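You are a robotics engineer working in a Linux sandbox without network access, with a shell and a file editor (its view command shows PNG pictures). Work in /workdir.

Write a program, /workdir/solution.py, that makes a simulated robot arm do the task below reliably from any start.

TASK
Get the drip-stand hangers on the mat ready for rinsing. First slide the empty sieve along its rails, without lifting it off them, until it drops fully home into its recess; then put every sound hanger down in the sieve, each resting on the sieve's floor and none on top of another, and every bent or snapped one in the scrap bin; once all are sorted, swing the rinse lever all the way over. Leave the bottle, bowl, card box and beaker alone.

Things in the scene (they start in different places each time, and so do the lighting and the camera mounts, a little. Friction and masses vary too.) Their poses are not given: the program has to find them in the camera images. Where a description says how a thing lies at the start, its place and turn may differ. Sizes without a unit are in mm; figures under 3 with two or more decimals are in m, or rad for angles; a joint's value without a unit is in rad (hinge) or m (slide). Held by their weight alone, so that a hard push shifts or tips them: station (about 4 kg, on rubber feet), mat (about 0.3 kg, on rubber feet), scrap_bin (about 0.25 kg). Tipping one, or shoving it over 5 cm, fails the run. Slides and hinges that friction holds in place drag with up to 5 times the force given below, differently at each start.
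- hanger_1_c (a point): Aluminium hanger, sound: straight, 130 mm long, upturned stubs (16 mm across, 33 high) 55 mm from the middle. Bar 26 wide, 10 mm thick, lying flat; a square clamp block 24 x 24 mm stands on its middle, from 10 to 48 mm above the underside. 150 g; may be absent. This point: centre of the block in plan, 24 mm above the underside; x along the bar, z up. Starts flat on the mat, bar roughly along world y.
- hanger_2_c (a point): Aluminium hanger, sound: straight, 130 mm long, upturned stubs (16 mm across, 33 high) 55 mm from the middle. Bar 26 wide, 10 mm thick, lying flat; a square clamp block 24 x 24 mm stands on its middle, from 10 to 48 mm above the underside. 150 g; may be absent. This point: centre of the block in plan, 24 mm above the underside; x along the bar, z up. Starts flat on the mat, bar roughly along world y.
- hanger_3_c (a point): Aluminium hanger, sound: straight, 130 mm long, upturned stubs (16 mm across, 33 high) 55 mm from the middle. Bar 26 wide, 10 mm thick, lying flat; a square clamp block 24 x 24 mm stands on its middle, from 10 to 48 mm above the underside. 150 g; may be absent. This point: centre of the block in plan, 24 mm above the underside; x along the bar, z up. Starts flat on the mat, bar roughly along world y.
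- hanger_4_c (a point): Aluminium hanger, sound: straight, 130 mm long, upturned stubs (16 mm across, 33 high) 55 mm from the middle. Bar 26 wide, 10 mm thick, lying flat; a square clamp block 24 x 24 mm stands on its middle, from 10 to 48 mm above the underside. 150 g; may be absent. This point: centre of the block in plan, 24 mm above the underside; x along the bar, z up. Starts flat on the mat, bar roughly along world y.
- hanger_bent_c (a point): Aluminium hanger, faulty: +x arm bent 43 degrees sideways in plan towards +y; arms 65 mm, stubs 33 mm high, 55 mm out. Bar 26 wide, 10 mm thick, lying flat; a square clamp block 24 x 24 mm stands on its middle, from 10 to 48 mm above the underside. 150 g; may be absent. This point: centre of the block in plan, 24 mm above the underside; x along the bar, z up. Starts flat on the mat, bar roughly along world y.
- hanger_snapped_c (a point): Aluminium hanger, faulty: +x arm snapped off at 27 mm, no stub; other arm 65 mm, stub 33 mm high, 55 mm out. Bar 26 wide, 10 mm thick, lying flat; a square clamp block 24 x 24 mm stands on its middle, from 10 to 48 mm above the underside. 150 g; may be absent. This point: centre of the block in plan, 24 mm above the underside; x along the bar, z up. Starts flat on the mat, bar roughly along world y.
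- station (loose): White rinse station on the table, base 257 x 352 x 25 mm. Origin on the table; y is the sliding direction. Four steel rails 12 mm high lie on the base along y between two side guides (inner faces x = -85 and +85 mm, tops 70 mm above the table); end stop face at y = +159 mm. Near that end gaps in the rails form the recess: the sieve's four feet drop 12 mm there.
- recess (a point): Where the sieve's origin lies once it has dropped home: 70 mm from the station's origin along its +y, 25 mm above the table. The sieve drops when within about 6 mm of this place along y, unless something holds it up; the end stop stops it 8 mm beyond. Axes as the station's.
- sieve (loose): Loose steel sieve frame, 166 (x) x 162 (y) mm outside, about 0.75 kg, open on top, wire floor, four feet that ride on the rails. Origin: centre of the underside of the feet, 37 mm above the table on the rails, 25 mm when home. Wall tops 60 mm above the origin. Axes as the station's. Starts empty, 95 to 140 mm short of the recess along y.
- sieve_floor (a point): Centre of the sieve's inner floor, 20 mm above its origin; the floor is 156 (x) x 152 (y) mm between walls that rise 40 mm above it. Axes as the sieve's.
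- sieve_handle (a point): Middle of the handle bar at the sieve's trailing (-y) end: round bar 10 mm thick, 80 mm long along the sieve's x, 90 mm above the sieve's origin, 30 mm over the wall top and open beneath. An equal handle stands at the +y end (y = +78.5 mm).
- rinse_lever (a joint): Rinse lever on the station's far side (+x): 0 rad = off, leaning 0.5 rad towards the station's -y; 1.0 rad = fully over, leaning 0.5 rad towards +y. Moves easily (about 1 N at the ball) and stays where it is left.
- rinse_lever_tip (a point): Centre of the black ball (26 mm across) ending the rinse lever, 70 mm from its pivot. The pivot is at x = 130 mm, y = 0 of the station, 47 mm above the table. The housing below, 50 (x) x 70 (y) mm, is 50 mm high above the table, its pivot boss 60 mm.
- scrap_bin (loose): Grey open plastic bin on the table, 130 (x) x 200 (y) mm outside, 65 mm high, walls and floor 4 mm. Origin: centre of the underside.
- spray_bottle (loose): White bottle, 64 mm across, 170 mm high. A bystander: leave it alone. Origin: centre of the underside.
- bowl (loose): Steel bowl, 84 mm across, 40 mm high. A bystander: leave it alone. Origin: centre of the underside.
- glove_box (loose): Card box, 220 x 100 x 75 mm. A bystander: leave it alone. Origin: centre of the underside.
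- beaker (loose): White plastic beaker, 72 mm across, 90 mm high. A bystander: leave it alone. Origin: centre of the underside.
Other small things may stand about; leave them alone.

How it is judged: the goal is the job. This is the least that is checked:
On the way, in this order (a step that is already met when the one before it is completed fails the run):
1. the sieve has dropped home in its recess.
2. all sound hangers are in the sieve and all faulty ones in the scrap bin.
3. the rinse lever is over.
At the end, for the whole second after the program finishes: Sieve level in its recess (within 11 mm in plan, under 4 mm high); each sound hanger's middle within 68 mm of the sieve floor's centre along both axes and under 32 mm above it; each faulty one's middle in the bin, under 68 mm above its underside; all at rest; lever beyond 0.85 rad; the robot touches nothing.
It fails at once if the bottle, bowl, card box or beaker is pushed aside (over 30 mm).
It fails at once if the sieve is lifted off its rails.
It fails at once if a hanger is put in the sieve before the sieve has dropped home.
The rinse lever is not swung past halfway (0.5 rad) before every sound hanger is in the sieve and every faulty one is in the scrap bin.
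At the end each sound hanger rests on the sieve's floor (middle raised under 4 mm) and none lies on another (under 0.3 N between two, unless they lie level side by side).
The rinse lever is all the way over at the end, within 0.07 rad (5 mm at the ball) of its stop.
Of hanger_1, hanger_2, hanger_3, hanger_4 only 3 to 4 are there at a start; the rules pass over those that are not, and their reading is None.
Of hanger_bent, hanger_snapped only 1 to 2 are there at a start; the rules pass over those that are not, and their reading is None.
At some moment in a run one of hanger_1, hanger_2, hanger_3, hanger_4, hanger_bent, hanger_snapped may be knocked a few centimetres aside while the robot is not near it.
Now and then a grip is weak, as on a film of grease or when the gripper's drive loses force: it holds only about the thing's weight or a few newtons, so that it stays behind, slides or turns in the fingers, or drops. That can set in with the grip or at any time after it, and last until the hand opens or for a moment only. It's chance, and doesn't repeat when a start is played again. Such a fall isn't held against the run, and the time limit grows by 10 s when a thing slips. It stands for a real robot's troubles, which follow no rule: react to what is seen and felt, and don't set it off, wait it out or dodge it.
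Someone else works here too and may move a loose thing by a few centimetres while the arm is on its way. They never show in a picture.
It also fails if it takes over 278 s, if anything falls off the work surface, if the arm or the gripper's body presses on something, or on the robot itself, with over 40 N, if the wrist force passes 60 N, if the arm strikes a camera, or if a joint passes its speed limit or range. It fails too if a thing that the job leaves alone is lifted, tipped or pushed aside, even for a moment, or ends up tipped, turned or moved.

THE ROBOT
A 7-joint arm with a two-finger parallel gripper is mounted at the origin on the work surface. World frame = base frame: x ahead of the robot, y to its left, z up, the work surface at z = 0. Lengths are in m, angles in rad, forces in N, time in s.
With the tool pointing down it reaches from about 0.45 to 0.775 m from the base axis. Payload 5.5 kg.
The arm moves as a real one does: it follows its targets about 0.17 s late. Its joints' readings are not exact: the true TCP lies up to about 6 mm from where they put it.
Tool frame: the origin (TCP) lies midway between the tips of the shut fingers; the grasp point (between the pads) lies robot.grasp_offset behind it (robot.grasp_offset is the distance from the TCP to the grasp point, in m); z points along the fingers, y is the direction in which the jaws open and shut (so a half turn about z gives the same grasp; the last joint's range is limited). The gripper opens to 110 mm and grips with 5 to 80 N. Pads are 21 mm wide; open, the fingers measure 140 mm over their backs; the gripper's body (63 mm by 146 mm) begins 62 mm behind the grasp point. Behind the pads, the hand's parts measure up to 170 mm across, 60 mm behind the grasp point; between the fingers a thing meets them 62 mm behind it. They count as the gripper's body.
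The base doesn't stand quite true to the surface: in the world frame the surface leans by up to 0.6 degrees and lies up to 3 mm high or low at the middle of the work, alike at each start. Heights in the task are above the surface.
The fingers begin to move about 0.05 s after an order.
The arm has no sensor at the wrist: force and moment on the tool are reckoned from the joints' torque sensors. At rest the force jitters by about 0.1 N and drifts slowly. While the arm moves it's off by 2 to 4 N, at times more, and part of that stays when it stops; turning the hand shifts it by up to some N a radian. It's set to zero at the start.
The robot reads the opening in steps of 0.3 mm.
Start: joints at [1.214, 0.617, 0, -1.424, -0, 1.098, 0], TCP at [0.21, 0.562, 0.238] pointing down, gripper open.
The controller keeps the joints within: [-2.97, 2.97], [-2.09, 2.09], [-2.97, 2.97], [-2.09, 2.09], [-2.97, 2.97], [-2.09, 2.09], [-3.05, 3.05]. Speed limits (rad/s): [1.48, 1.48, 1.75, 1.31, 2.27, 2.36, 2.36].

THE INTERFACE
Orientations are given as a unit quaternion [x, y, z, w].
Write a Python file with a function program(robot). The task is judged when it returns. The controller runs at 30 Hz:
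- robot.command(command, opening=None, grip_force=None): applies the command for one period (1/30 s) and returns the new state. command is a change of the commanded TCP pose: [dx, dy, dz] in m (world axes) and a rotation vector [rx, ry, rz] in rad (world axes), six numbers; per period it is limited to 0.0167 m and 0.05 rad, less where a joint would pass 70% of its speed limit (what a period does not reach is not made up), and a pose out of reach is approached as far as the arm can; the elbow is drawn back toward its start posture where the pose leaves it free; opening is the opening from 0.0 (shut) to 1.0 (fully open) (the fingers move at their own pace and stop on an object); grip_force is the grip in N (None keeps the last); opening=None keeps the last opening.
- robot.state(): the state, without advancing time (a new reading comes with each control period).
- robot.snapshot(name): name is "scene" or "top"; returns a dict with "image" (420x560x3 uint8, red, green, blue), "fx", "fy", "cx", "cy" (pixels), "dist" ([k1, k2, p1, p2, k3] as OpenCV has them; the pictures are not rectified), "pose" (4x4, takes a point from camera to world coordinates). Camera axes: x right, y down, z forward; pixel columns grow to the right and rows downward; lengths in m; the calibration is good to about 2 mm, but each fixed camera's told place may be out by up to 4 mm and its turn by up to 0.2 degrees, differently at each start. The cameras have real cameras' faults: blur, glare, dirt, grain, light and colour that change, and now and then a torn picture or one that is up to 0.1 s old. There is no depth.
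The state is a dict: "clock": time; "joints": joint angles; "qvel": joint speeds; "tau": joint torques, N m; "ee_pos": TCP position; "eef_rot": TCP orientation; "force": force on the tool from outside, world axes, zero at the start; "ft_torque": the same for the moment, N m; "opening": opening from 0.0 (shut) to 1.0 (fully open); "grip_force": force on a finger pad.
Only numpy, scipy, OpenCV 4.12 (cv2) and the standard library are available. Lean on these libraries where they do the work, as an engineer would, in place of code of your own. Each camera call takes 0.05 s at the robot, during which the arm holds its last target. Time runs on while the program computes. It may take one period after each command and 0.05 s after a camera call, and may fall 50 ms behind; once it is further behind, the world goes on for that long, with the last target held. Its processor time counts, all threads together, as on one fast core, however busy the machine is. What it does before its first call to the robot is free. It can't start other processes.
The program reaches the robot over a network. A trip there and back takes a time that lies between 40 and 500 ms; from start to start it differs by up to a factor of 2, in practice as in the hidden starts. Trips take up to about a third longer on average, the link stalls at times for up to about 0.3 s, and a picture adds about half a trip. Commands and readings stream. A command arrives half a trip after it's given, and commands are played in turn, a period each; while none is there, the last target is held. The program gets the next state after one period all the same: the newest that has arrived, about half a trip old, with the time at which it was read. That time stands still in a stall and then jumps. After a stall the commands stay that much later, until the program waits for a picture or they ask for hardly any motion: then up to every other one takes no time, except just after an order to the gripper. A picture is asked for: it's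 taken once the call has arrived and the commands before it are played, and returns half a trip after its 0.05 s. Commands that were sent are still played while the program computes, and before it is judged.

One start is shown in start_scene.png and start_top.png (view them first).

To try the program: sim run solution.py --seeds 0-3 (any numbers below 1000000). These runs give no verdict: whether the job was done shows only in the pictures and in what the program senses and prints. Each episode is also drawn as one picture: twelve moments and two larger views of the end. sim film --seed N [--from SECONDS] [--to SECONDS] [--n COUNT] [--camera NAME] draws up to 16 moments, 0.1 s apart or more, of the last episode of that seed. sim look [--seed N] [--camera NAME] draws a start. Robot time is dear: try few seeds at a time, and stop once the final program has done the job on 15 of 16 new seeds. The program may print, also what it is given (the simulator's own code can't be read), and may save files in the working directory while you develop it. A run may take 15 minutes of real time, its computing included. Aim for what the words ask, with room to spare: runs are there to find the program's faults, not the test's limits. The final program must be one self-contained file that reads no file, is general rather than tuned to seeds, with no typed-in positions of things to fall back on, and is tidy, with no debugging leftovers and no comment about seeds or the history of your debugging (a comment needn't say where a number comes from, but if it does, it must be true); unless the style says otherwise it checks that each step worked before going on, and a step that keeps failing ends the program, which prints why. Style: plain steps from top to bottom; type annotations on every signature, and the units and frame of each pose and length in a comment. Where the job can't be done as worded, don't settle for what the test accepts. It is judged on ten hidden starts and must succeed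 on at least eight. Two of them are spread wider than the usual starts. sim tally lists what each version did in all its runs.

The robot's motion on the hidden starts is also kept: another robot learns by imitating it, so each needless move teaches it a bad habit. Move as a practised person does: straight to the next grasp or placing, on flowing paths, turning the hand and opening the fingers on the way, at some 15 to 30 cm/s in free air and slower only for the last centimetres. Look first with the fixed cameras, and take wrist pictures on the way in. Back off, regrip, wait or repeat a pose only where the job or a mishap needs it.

View /workdir/start_scene.png

View /workdir/start_top.png

```bash
cd /workdir; ls -la; sim --help; sim run --help; sim look --help; sim film --help; nproc; python3 -c "import numpy,scipy,cv2;print(numpy.__version__,scipy.__version__,cv2.__version__)"
```

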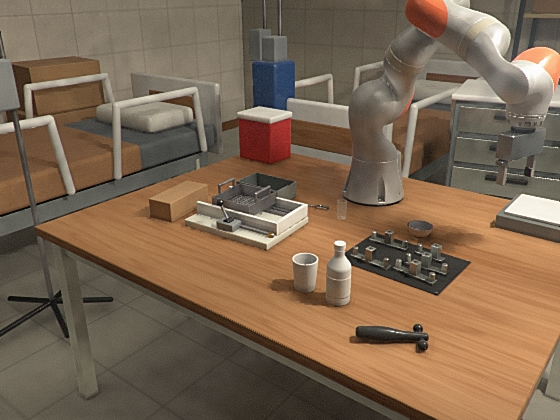

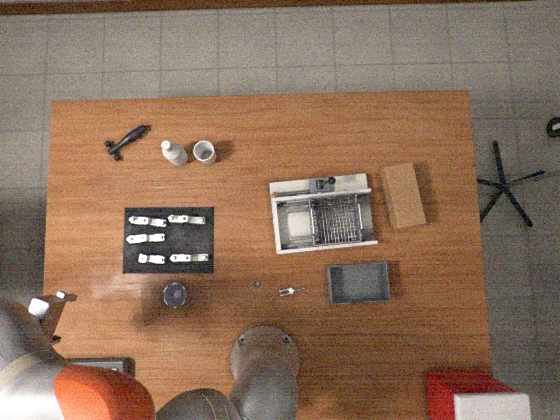

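```text
total 848
drwxr-xr-x  3 agent agent   4096 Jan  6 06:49 .
drwxr-xr-x 23 root  root    4096 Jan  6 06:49 ..
drwxr-xr-x  2 agent agent   4096 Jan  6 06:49 pics
-rw-r--r--  1 agent agent 380262 Jan  1  1970 start_scene.png
-rw-r--r--  1 agent agent 473836 Jan  1  1970 start_top.png
usage: sim [-h] {run,look,film,tally} ...

positional arguments:
  {run,look,film,tally}

options:
  -h, --help            show this help message and exit
usage: sim run [-h] [--seeds SEEDS] [--film] program

positional arguments:
  program

options:
  -h, --help     show this help message and exit
  --seeds SEEDS
  --film
usage: sim look [-h] [--seed SEED] [--camera CAMERA]

options:
  -h, --help       show this help message and exit
  --seed SEED
  --camera CAMERA
usage: sim film [-h] [--seed SEED] [--from START] [--to STOP] [--n N]
                [--camera CAMERA]

options:
  -h, --help       show this help message and exit
  --seed SEED
  --from START
  --to STOP
  --n N
  --camera CAMERA
4
2.3.5 1.16.1 4.12.0
```

```bash
cd /workdir; mkdir -p data; cat > grab.py <<'E'
import numpy as np, pickle, time, os
def program(robot):
    s=robot.state(); print(s); print(robot.grasp_offset, [a for a in dir(robot) if a[0]!='_'])
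    out={'top':[],'scene':[]}
    for i in range(6):
        for n in out:
            out[n].append(robot.snapshot(n)); 
        print(robot.state()['clock'])
    for n in out:
        print({k:v for k,v in out[n][0].items() if k!='image'})
    k=len(os.listdir('data'))
    pickle.dump(out,open('data/g_%d.pkl'%time.time_ns(),'wb'))
E
sim run grab.py --seeds 0-1; ls data pics; sim tally
```

```text
seed 0: ran (3.16 s)
  peaks (forces smoothed over 0.04 s; joint_speed as a share of its limit): {'wrist_N': 0.04, 'joint_speed': 0.0}
  printed:
    {'clock': 0.0, 'joints': array([ 1.21397067e+00,  6.17283749e-01,  5.63481367e-05, -1.42438839e+00,
           -4.38031591e-08,  1.09822218e+00,  5.54911283e-05]), 'qvel': array([-3.57945833e-03, -1.47612127e-03, -2.83359418e-03, -5.83683663e-05,
            1.45142748e-03,  5.15036766e-03,  5.38157852e-04]), 'tau': array([ 1.75172564e-01, -6.00281307e+01, -3.35944623e-01,  2.48966963e+01,
           -6.17817453e-01, -4.24824920e-02,  4.50972246e-03]), 'ee_pos': array([0.20957074, 0.56226912, 0.23752418]), 'eef_rot': array([-5.70389769e-01,  8.21373721e-01,  4.97774167e-04,  6.88166686e-04]), 'force': array([0., 0., 0.]), 'ft_torque': array([-0.0036803 , -0.00238055, -0.00553575]), 'grip_force': 0.0, 'opening': 1.0002081447963802}
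    0.0125 ['IKError', 'command', 'grasp_offset', 'snapshot', 'state']
    0.2667
    0.6
    0.9167
    1.2083
    1.525
    1.825
    {'fx': 344.45250000000004, 'fy': 343.56, 'cx': 272.12375, 'cy': 211.46875, 'dist': array([-0.05142,  0.05377, -0.00019,  0.00067, -0.01749]), 'pose': array([[ 0.01250209, -0.9951234 ,  0.09784229,  0.40728459],
           [-0.9998722 , -0.01341654, -0.00869379, -0.03706689],
           [ 0.0099641 , -0.0977211 , -0.99516396,  1.26115118],
           [ 0.        ,  0.        ,  0.        ,  1.        ]])}
    {'fx': 535.85, 'fy': 535.85, 'cx': 279.5, 'cy': 207.28333333333333, 'dist': array([0.0297, 0.    , 0.    , 0.    , 0.    ]), 'pose': array([[-6.14146738e-01,  3.13327194e-01, -7.24327173e-01,
             1.78334509e+00],
           [ 7.89191138e-01,  2.42593275e-01, -5.64203731e-01,
             9.37208206e-01],
           [-1.06347122e-03, -9.18136467e-01, -3.96262913e-01,
             7.82513965e-01],
           [ 0.00000000e+00,  0.00000000e+00,  0.00000000e+00,
             1.00000000e+00]])}
seed 1: ran (3.11 s, 0.06 s of it while the program computed)
  peaks (forces smoothed over 0.04 s; joint_speed as a share of its limit): {'wrist_N': 0.04, 'joint_speed': 0.0}
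  printed:
    {'clock': 0.0, 'joints': array([ 1.21400632e+00,  6.17316421e-01,  6.62973941e-06, -1.42442387e+00,
            1.00271480e-05,  1.09831648e+00, -1.49755492e-05]), 'qvel': array([-0.00307816, -0.00020301,  0.0037068 ,  0.00290728,  0.00188174,
            0.00254824,  0.00152029]), 'tau': array([ 1.75811067e-01, -6.00233796e+01, -3.33660612e-01,  2.49023519e+01,
           -6.13585263e-01, -4.06577495e-02,  4.43533353e-03]), 'ee_pos': array([0.20955791, 0.56222349, 0.23749186]), 'eef_rot': array([-5.70414868e-01,  8.21356371e-01,  4.43280434e-04,  6.27115670e-04]), 'force': array([0., 0., 0.]), 'ft_torque': array([ 0.00546274, -0.01249849,  0.00369781]), 'grip_force': 0.0, 'opening': 1.0002081447963802}
    0.0125 ['IKError', 'command', 'grasp_offset', 'snapshot', 'state']
    0.2667
    0.5583
    0.8417
    1.1333
    1.4333
    1.725
    {'fx': 344.45250000000004, 'fy': 343.56, 'cx': 272.12375, 'cy': 211.46875, 'dist': array([-0.05142,  0.05377, -0.00019,  0.00067, -0.01749]), 'pose': array([[ 0.01421712, -0.99477607,  0.10108631,  0.40910786],
           [-0.99922388, -0.01784896, -0.03511487, -0.01731716],
           [ 0.03673572, -0.10050862, -0.99425777,  1.24442148],
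           [ 0.        ,  0.        ,  0.        ,  1.        ]])}
    {'fx': 535.85, 'fy': 535.85, 'cx': 279.5, 'cy': 207.28333333333333, 'dist': array([0.0297, 0.    , 0.    , 0.    , 0.    ]), 'pose': array([[-0.62569318,  0.33187844, -0.70594953,  1.76663203],
           [ 0.77957204,  0.23372332, -0.5810687 ,  0.9573953 ],
           [-0.02784731, -0.91390925, -0.40496224,  0.78466951],
           [ 0.        ,  0.        ,  0.        ,  1.        ]])}
2 run
data:
g_1799218197089123834.pkl
g_1799218198000742620.pkl

pics:
version 1, grab.py: 2 runs, on seeds 0-1; peak wrist force 0 N, highest fall 0 mm, largest shift of a thing to be left alone 0 mm
The program as it stands hasn't run.
```

```bash
cd /workdir; rm data/*; cat > grab.py <<'E'
import numpy as np, pickle, time, os
def program(robot):
    out={'top':[],'scene':[]}
    for i in range(4):
        for n in out:
            out[n].append(robot.snapshot(n)); 
    k=len(os.listdir('data'))
    pickle.dump(out,open('data/g_%02d.pkl'%k,'wb')); print(k)
E
for s in $(seq 0 15); do sim run grab.py --seeds $s | grep -v peaks | tr '\n' ' '; echo; done; ls data pics; sim look --seed 3 --camera top
```

```text
seed 0: ran (2.55 s)   printed:     0 1 run 
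seed 1: ran (2.81 s, 0.34 s of it while the program computed)   printed:     1 1 run 
seed 2: ran (2.88 s)   printed:     2 1 run 
seed 3: ran (2.85 s, 0.07 s of it while the program computed)   printed:     3 1 run 
seed 4: ran (2.46 s)   printed:     4 1 run 
seed 5: ran (2.7 s)   printed:     5 1 run 
seed 6: ran (2.82 s)   printed:     6 1 run 
seed 7: ran (2.41 s)   printed:     7 1 run 
seed 8: ran (2.84 s)   printed:     8 1 run 
seed 9: ran (2.74 s)   printed:     9 1 run 
seed 10: ran (2.48 s)   printed:     10 1 run 
seed 11: ran (2.92 s)   printed:     11 1 run 
seed 12: ran (2.43 s)   printed:     12 1 run 
seed 13: ran (2.56 s, 0.08 s of it while the program computed)   printed:     13 1 run 
seed 14: ran (2.63 s)   printed:     14 1 run 
seed 15: ran (2.48 s)   printed:     15 1 run 
data:
g_00.pkl
g_01.pkl
g_02.pkl
g_03.pkl
g_04.pkl
g_05.pkl
g_06.pkl
g_07.pkl
g_08.pkl
g_09.pkl
g_10.pkl
g_11.pkl
g_12.pkl
g_13.pkl
g_14.pkl
g_15.pkl

pics:
picture: /workdir/pics/look_1.png
```

```bash
cd /workdir; cat > v.py <<'E'
import pickle,numpy as np,cv2
D=[pickle.load(open('data/g_%02d.pkl'%k,'rb')) for k in range(16)]
def med(d,n): return np.median([s['image'] for s in d[n]],0).astype(np.uint8)[...,::-1]
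for n,(a,b,c,e) in (('top',(100,340,60,480)),('scene',(130,370,100,520))):
    cv2.imwrite(f'm_{n}.png',np.vstack([np.hstack([med(D[i*4+j],n)[a:b,c:e] for j in range(4)]) for i in range(4)]))
cv2.imwrite('z_top.png',cv2.resize(med(D[0],'top')[140:320,110:430],None,fx=5,fy=5,interpolation=cv2.INTER_CUBIC))
cv2.imwrite('z_scene.png',cv2.resize(med(D[0],'scene')[150:320,160:480],None,fx=5,fy=5,interpolation=cv2.INTER_CUBIC))
E
python3 v.py
```

View /workdir/m_top.png

View /workdir/m_scene.png

View /workdir/z_top.png

View /workdir/z_scene.png

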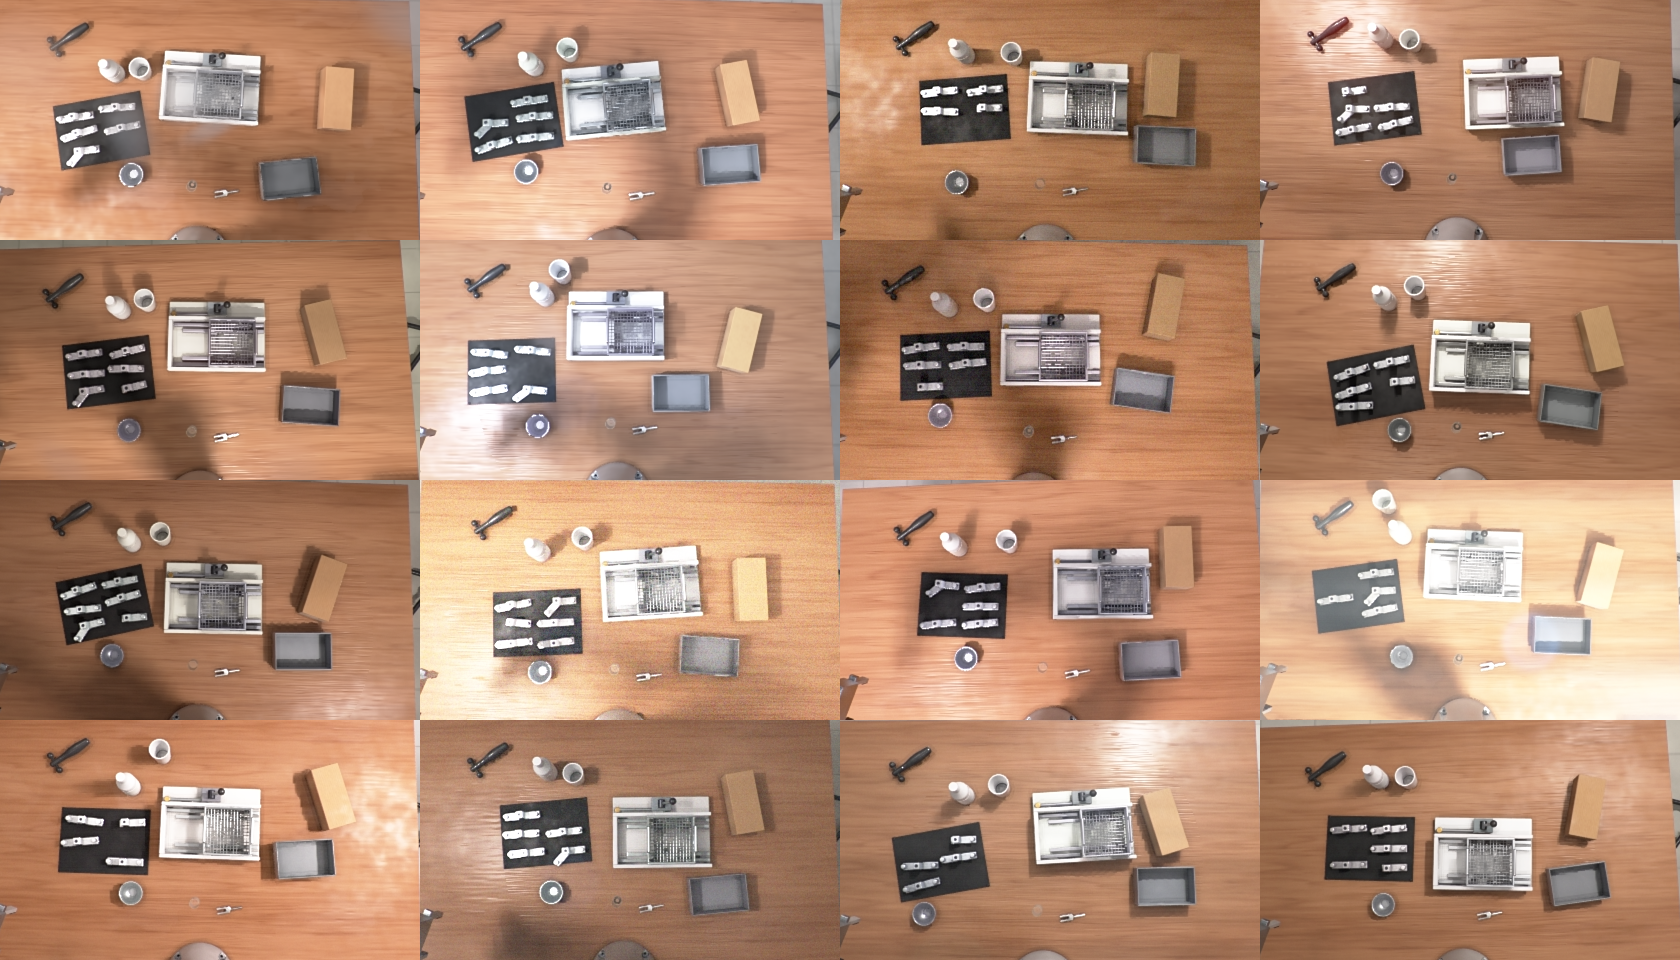

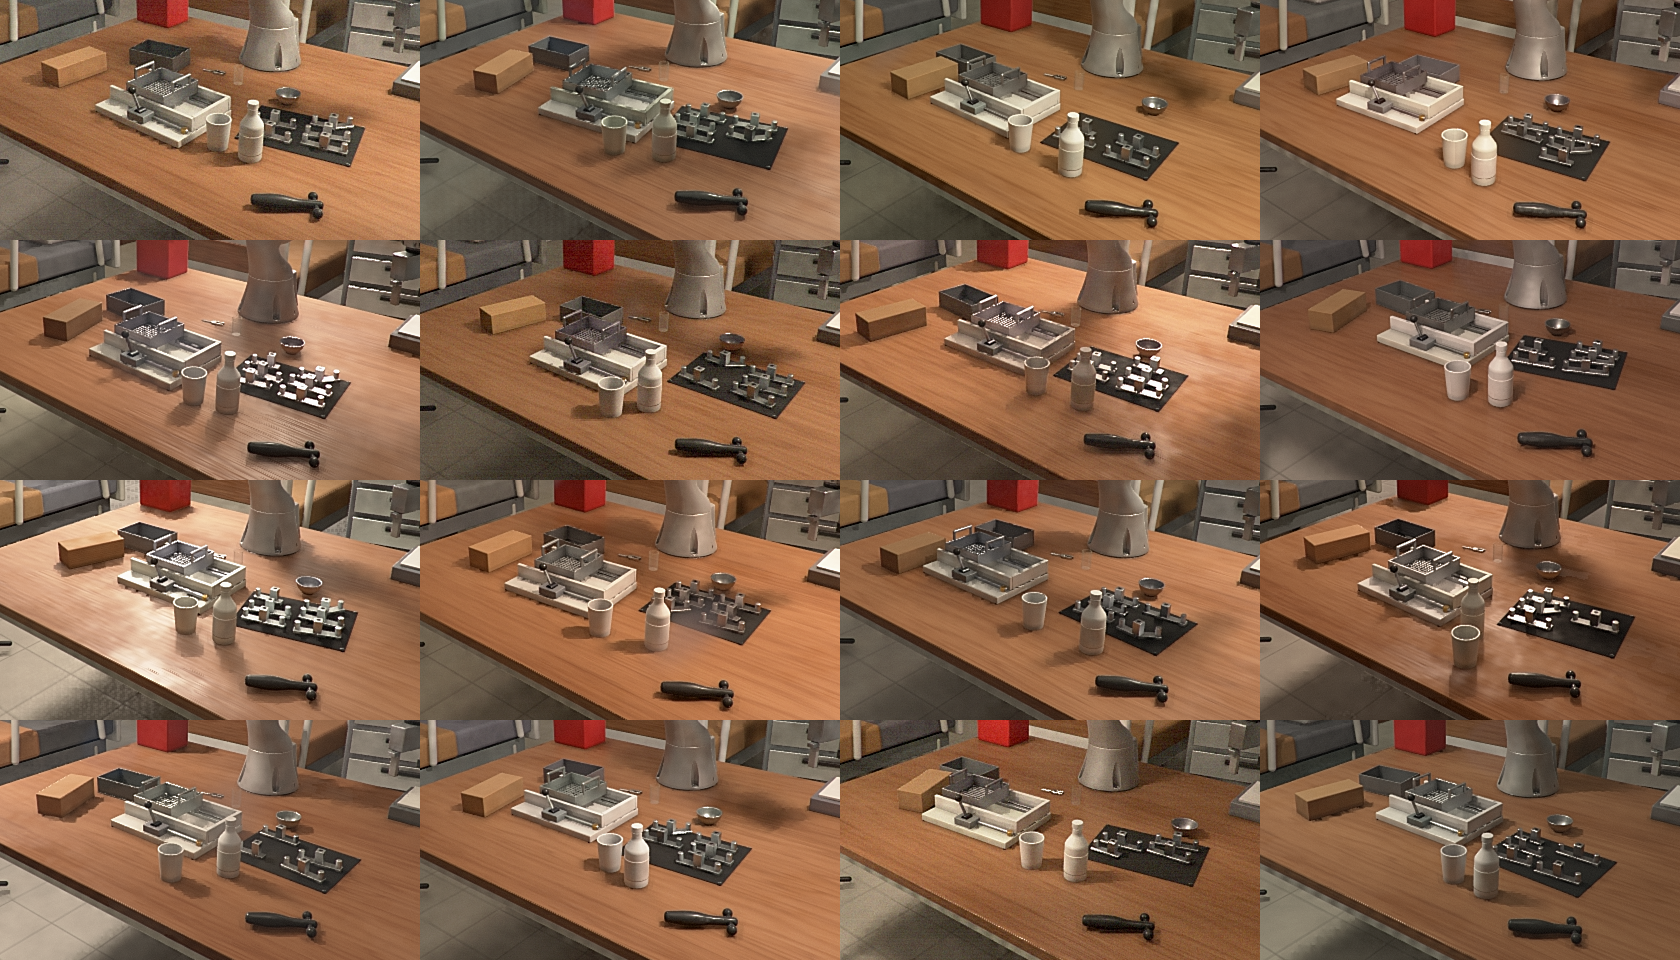

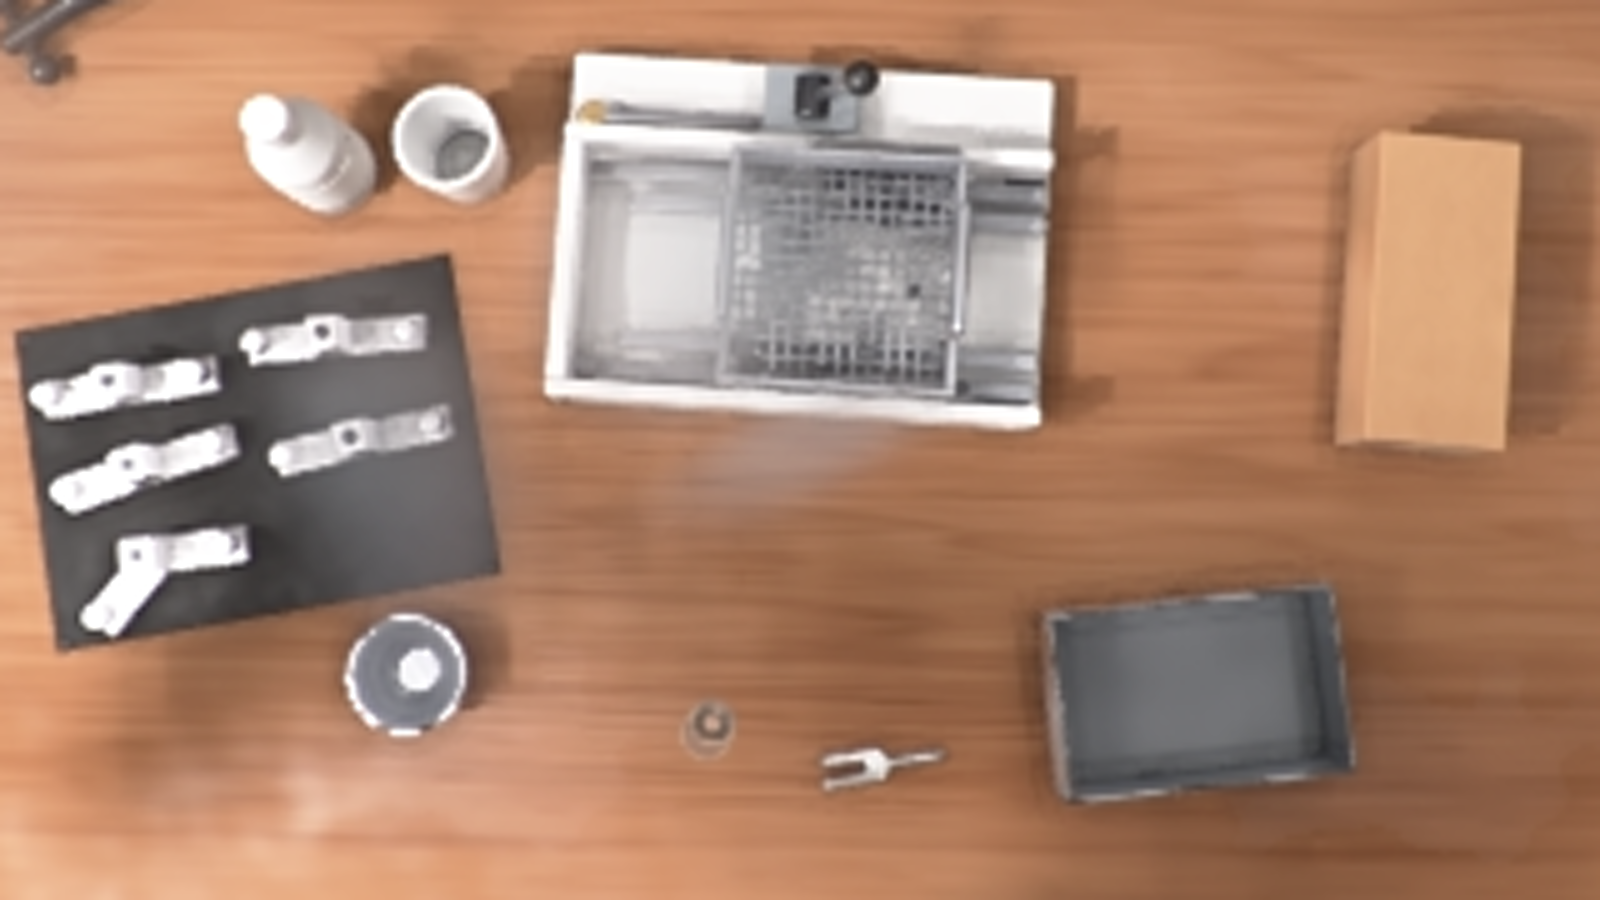

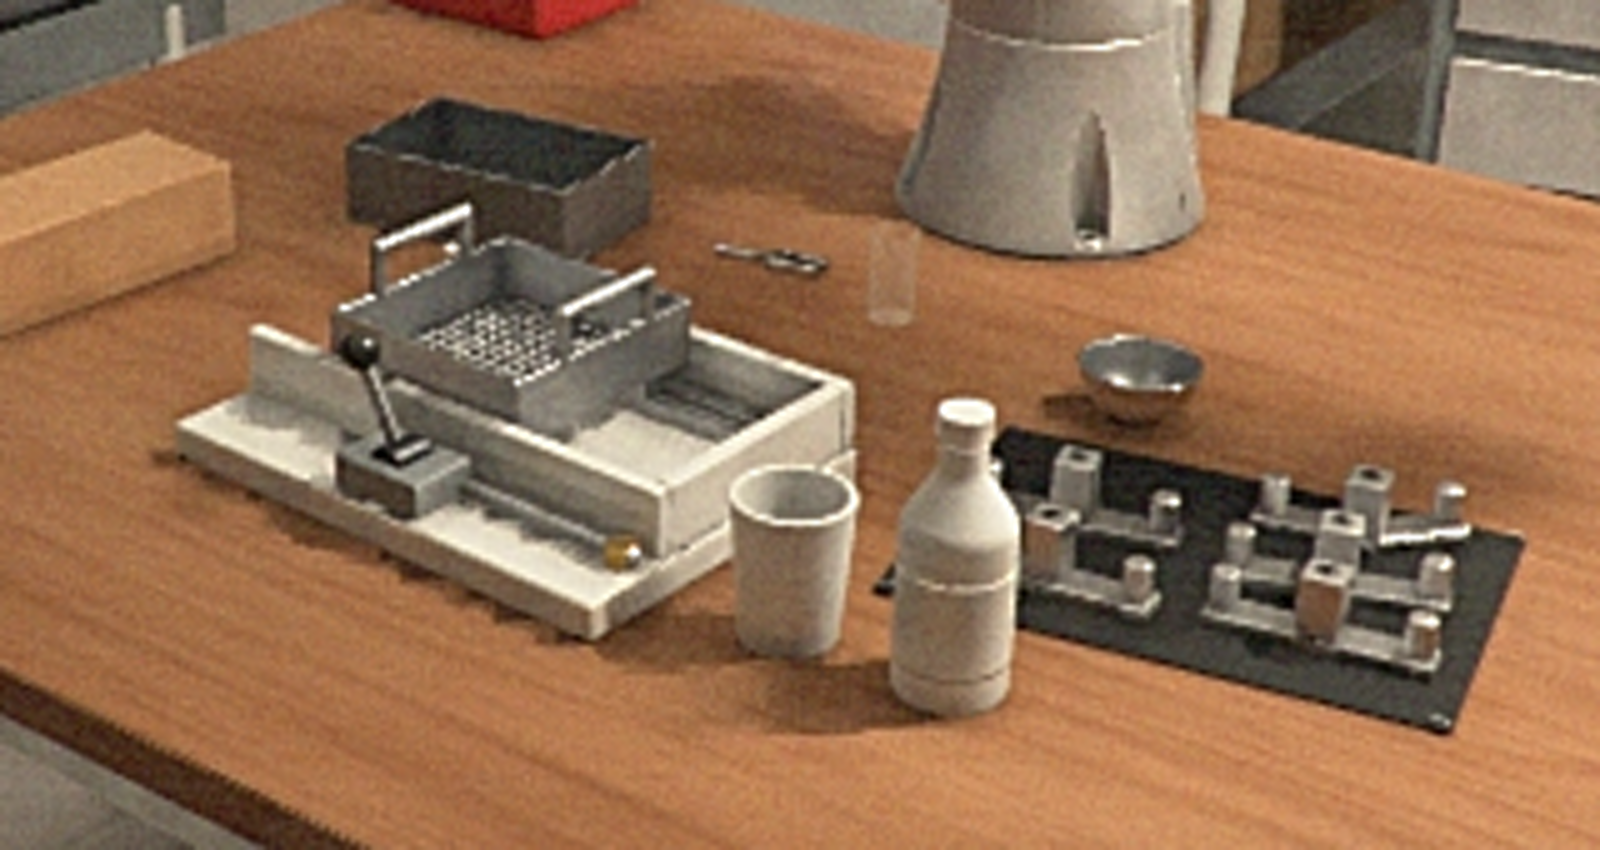

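```bash
cd /workdir; cat > lib.py <<'E'
import pickle,numpy as np,cv2
def load(k): return pickle.load(open('data/g_%02d.pkl'%k,'rb'))
def med(d,n): 
    s=dict(d[n][0]); s['image']=np.median([s['image'] for s in d[n]],0).astype(np.uint8); return s
def proj(s,P):
    T=s['pose']; q=(P-T[:3,3])@T[:3,:3]; x=q[...,0]/q[...,2]; y=q[...,1]/q[...,2]
    k1,k2,p1,p2,k3=s['dist']; r=x*x+y*y; f=1+r*(k1+r*(k2+r*k3))
    return np.stack([s['fx']*(x*f+2*p1*x*y+p2*(r+2*x*x))+s['cx'],s['fy']*(y*f+p1*(r+2*y*y)+2*p2*x*y)+s['cy']],-1)
def plan(s,c,yaw,hx,hy,z,res):
    a,b=np.meshgrid(np.arange(hx,-hx,-res),np.arange(hy,-hy,-res),indexing='ij')
    P=np.stack([c[0]+a*np.cos(yaw)-b*np.sin(yaw),c[1]+a*np.sin(yaw)+b*np.cos(yaw),0*a+z],-1)
    return cv2.remap(s['image'],proj(s,P).astype(np.float32),None,cv2.INTER_CUBIC)
E
cat > v.py <<'E'
from lib import *
d=load(6)
im=[plan(dict(s),(0.55,0.08),0,.2,.45,0.01,.001)[...,::-1] for s in d['top']]
cv2.imwrite('a.png',np.vstack([np.hstack(im[:2]),np.hstack(im[2:])]))
im=[plan(load(k)['top'][1],(0.55,0.08),0,.2,.45,0.01,.001)[...,::-1] for k in (1,9,11,13)]
cv2.imwrite('b.png',np.vstack([np.hstack(im[:2]),np.hstack(im[2:])]))
for k in range(16):
    d=load(k); print(k,d['top'][0]['pose'][:3,3].round(3),[s['image'].mean((0,1)).round() for s in d['top']])
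E
python3 v.py
```

View /workdir/a.png

View /workdir/b.png

```text
0 [ 0.407 -0.037  1.261] [array([175., 144., 128.]), array([181., 149., 132.]), array([175., 144., 128.]), array([243., 224., 204.])]
1 [ 0.409 -0.017  1.244] [array([190., 163., 150.]), array([155., 131., 120.]), array([190., 163., 150.]), array([190., 163., 150.])]
2 [ 0.405 -0.045  1.244] [array([149., 120.,  98.]), array([184., 151., 124.]), array([149., 120.,  97.]), array([148., 120.,  97.])]
3 [ 0.435 -0.05   1.276] [array([170., 141., 126.]), array([170., 141., 126.]), array([170., 141., 126.]), array([170., 141., 126.])]
4 [ 0.424 -0.045  1.269] [array([154., 126., 105.]), array([155., 126., 105.]), array([154., 126., 104.]), array([154., 126., 105.])]
5 [ 0.412 -0.037  1.276] [array([181., 164., 158.]), array([181., 164., 158.]), array([181., 164., 158.]), array([181., 164., 158.])]
6 [ 0.405 -0.033  1.242] [array([156., 123., 102.]), array([124.,  96.,  79.]), array([156., 123., 102.]), array([157., 123., 102.])]
7 [ 0.396 -0.037  1.252] [array([151., 126., 108.]), array([166., 138., 120.]), array([169., 141., 122.]), array([226., 198., 175.])]
8 [ 0.408 -0.022  1.276] [array([137., 110.,  94.]), array([138., 111.,  94.]), array([94., 74., 62.]), array([139., 111.,  95.])]
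9 [ 0.422 -0.043  1.261] [array([205., 179., 156.]), array([176., 150., 129.]), array([222., 200., 177.]), array([222., 200., 176.])]
10 [ 0.404 -0.043  1.265] [array([181., 147., 132.]), array([235., 212., 194.]), array([181., 146., 132.]), array([138., 109.,  98.])]
11 [ 0.423 -0.037  1.28 ] [array([237., 222., 206.]), array([203., 181., 164.]), array([232., 216., 199.]), array([236., 222., 206.])]
12 [ 0.418 -0.025  1.249] [array([191., 156., 137.]), array([203., 167., 147.]), array([164., 132., 116.]), array([216., 181., 161.])]
13 [ 0.432 -0.027  1.272] [array([144., 121., 107.]), array([144., 121., 107.]), array([144., 121., 107.]), array([188., 161., 144.])]
14 [ 0.438 -0.024  1.253] [array([179., 153., 137.]), array([175., 150., 134.]), array([176., 151., 135.]), array([188., 162., 145.])]
15 [ 0.437 -0.048  1.27 ] [array([184., 154., 133.]), array([165., 137., 118.]), array([156., 129., 111.]), array([163., 136., 117.])]
```

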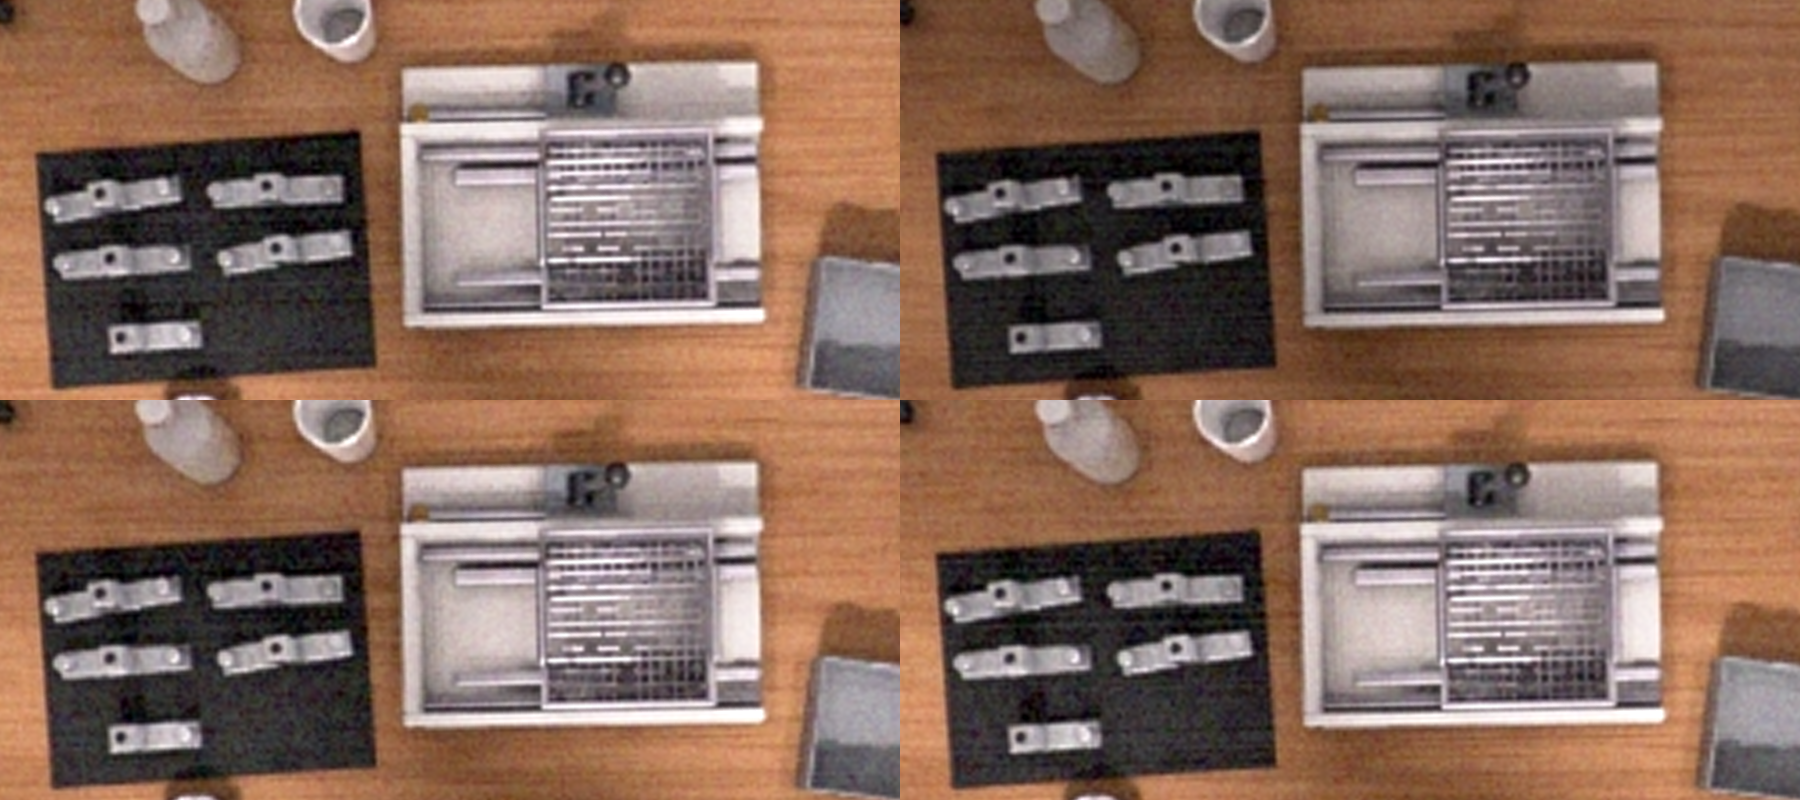

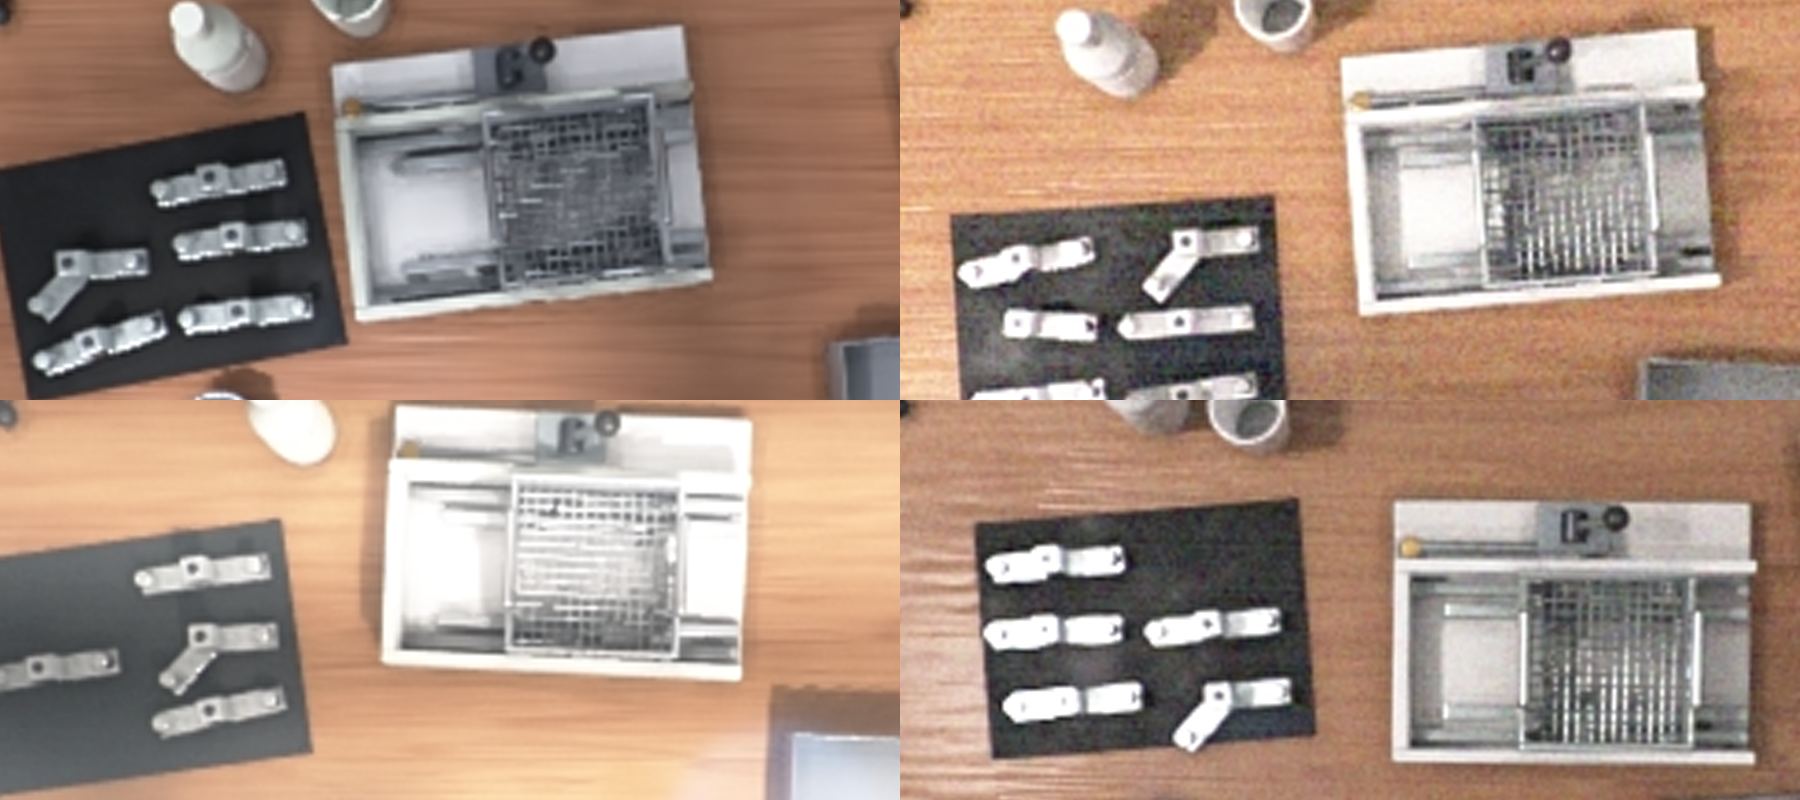

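```bash
cd /workdir; cat > v.py <<'E'
from lib import *
L=[(0,3),(11,0),(10,1),(7,3),(8,2),(9,2),(2,1),(14,3)]
im=[plan(load(k)['top'][i],(0.5,0.0),0,.35,.6,0.0,.0025) for k,i in L]
out=[]
for p in im:
    f=cv2.GaussianBlur(p.astype(np.float32),(0,0),1)
    s=(f[...,0]-f[...,2])/(f[...,0]+10)
    w=np.median(s)
    g=np.clip(1-s/w,0,1)*255
    out.append(np.hstack([p[...,::-1],np.dstack([g]*3).astype(np.uint8)]))
    print(w,np.median(f,(0,1)))
cv2.imwrite('a.png',np.vstack([np.hstack(out[i:i+2]) for i in range(0,8,2)]))
E
python3 v.py
```

View /workdir/a.png

```text
0.23436727 [252.50656 223.3844  178.84538]
0.22396672 [248.34567 218.02786 179.72595]
0.2931921 [250.20425 207.33902 166.9591 ]
0.36705154 [232.2302  181.33221 141.88638]
0.46220946 [104.834656  73.2493    53.426575]
0.29518715 [241.75177 199.72774 157.93161]
0.46847028 [204.60043  146.10832  103.803604]
0.3648526 [187.30865 141.47388 112.14274]
```

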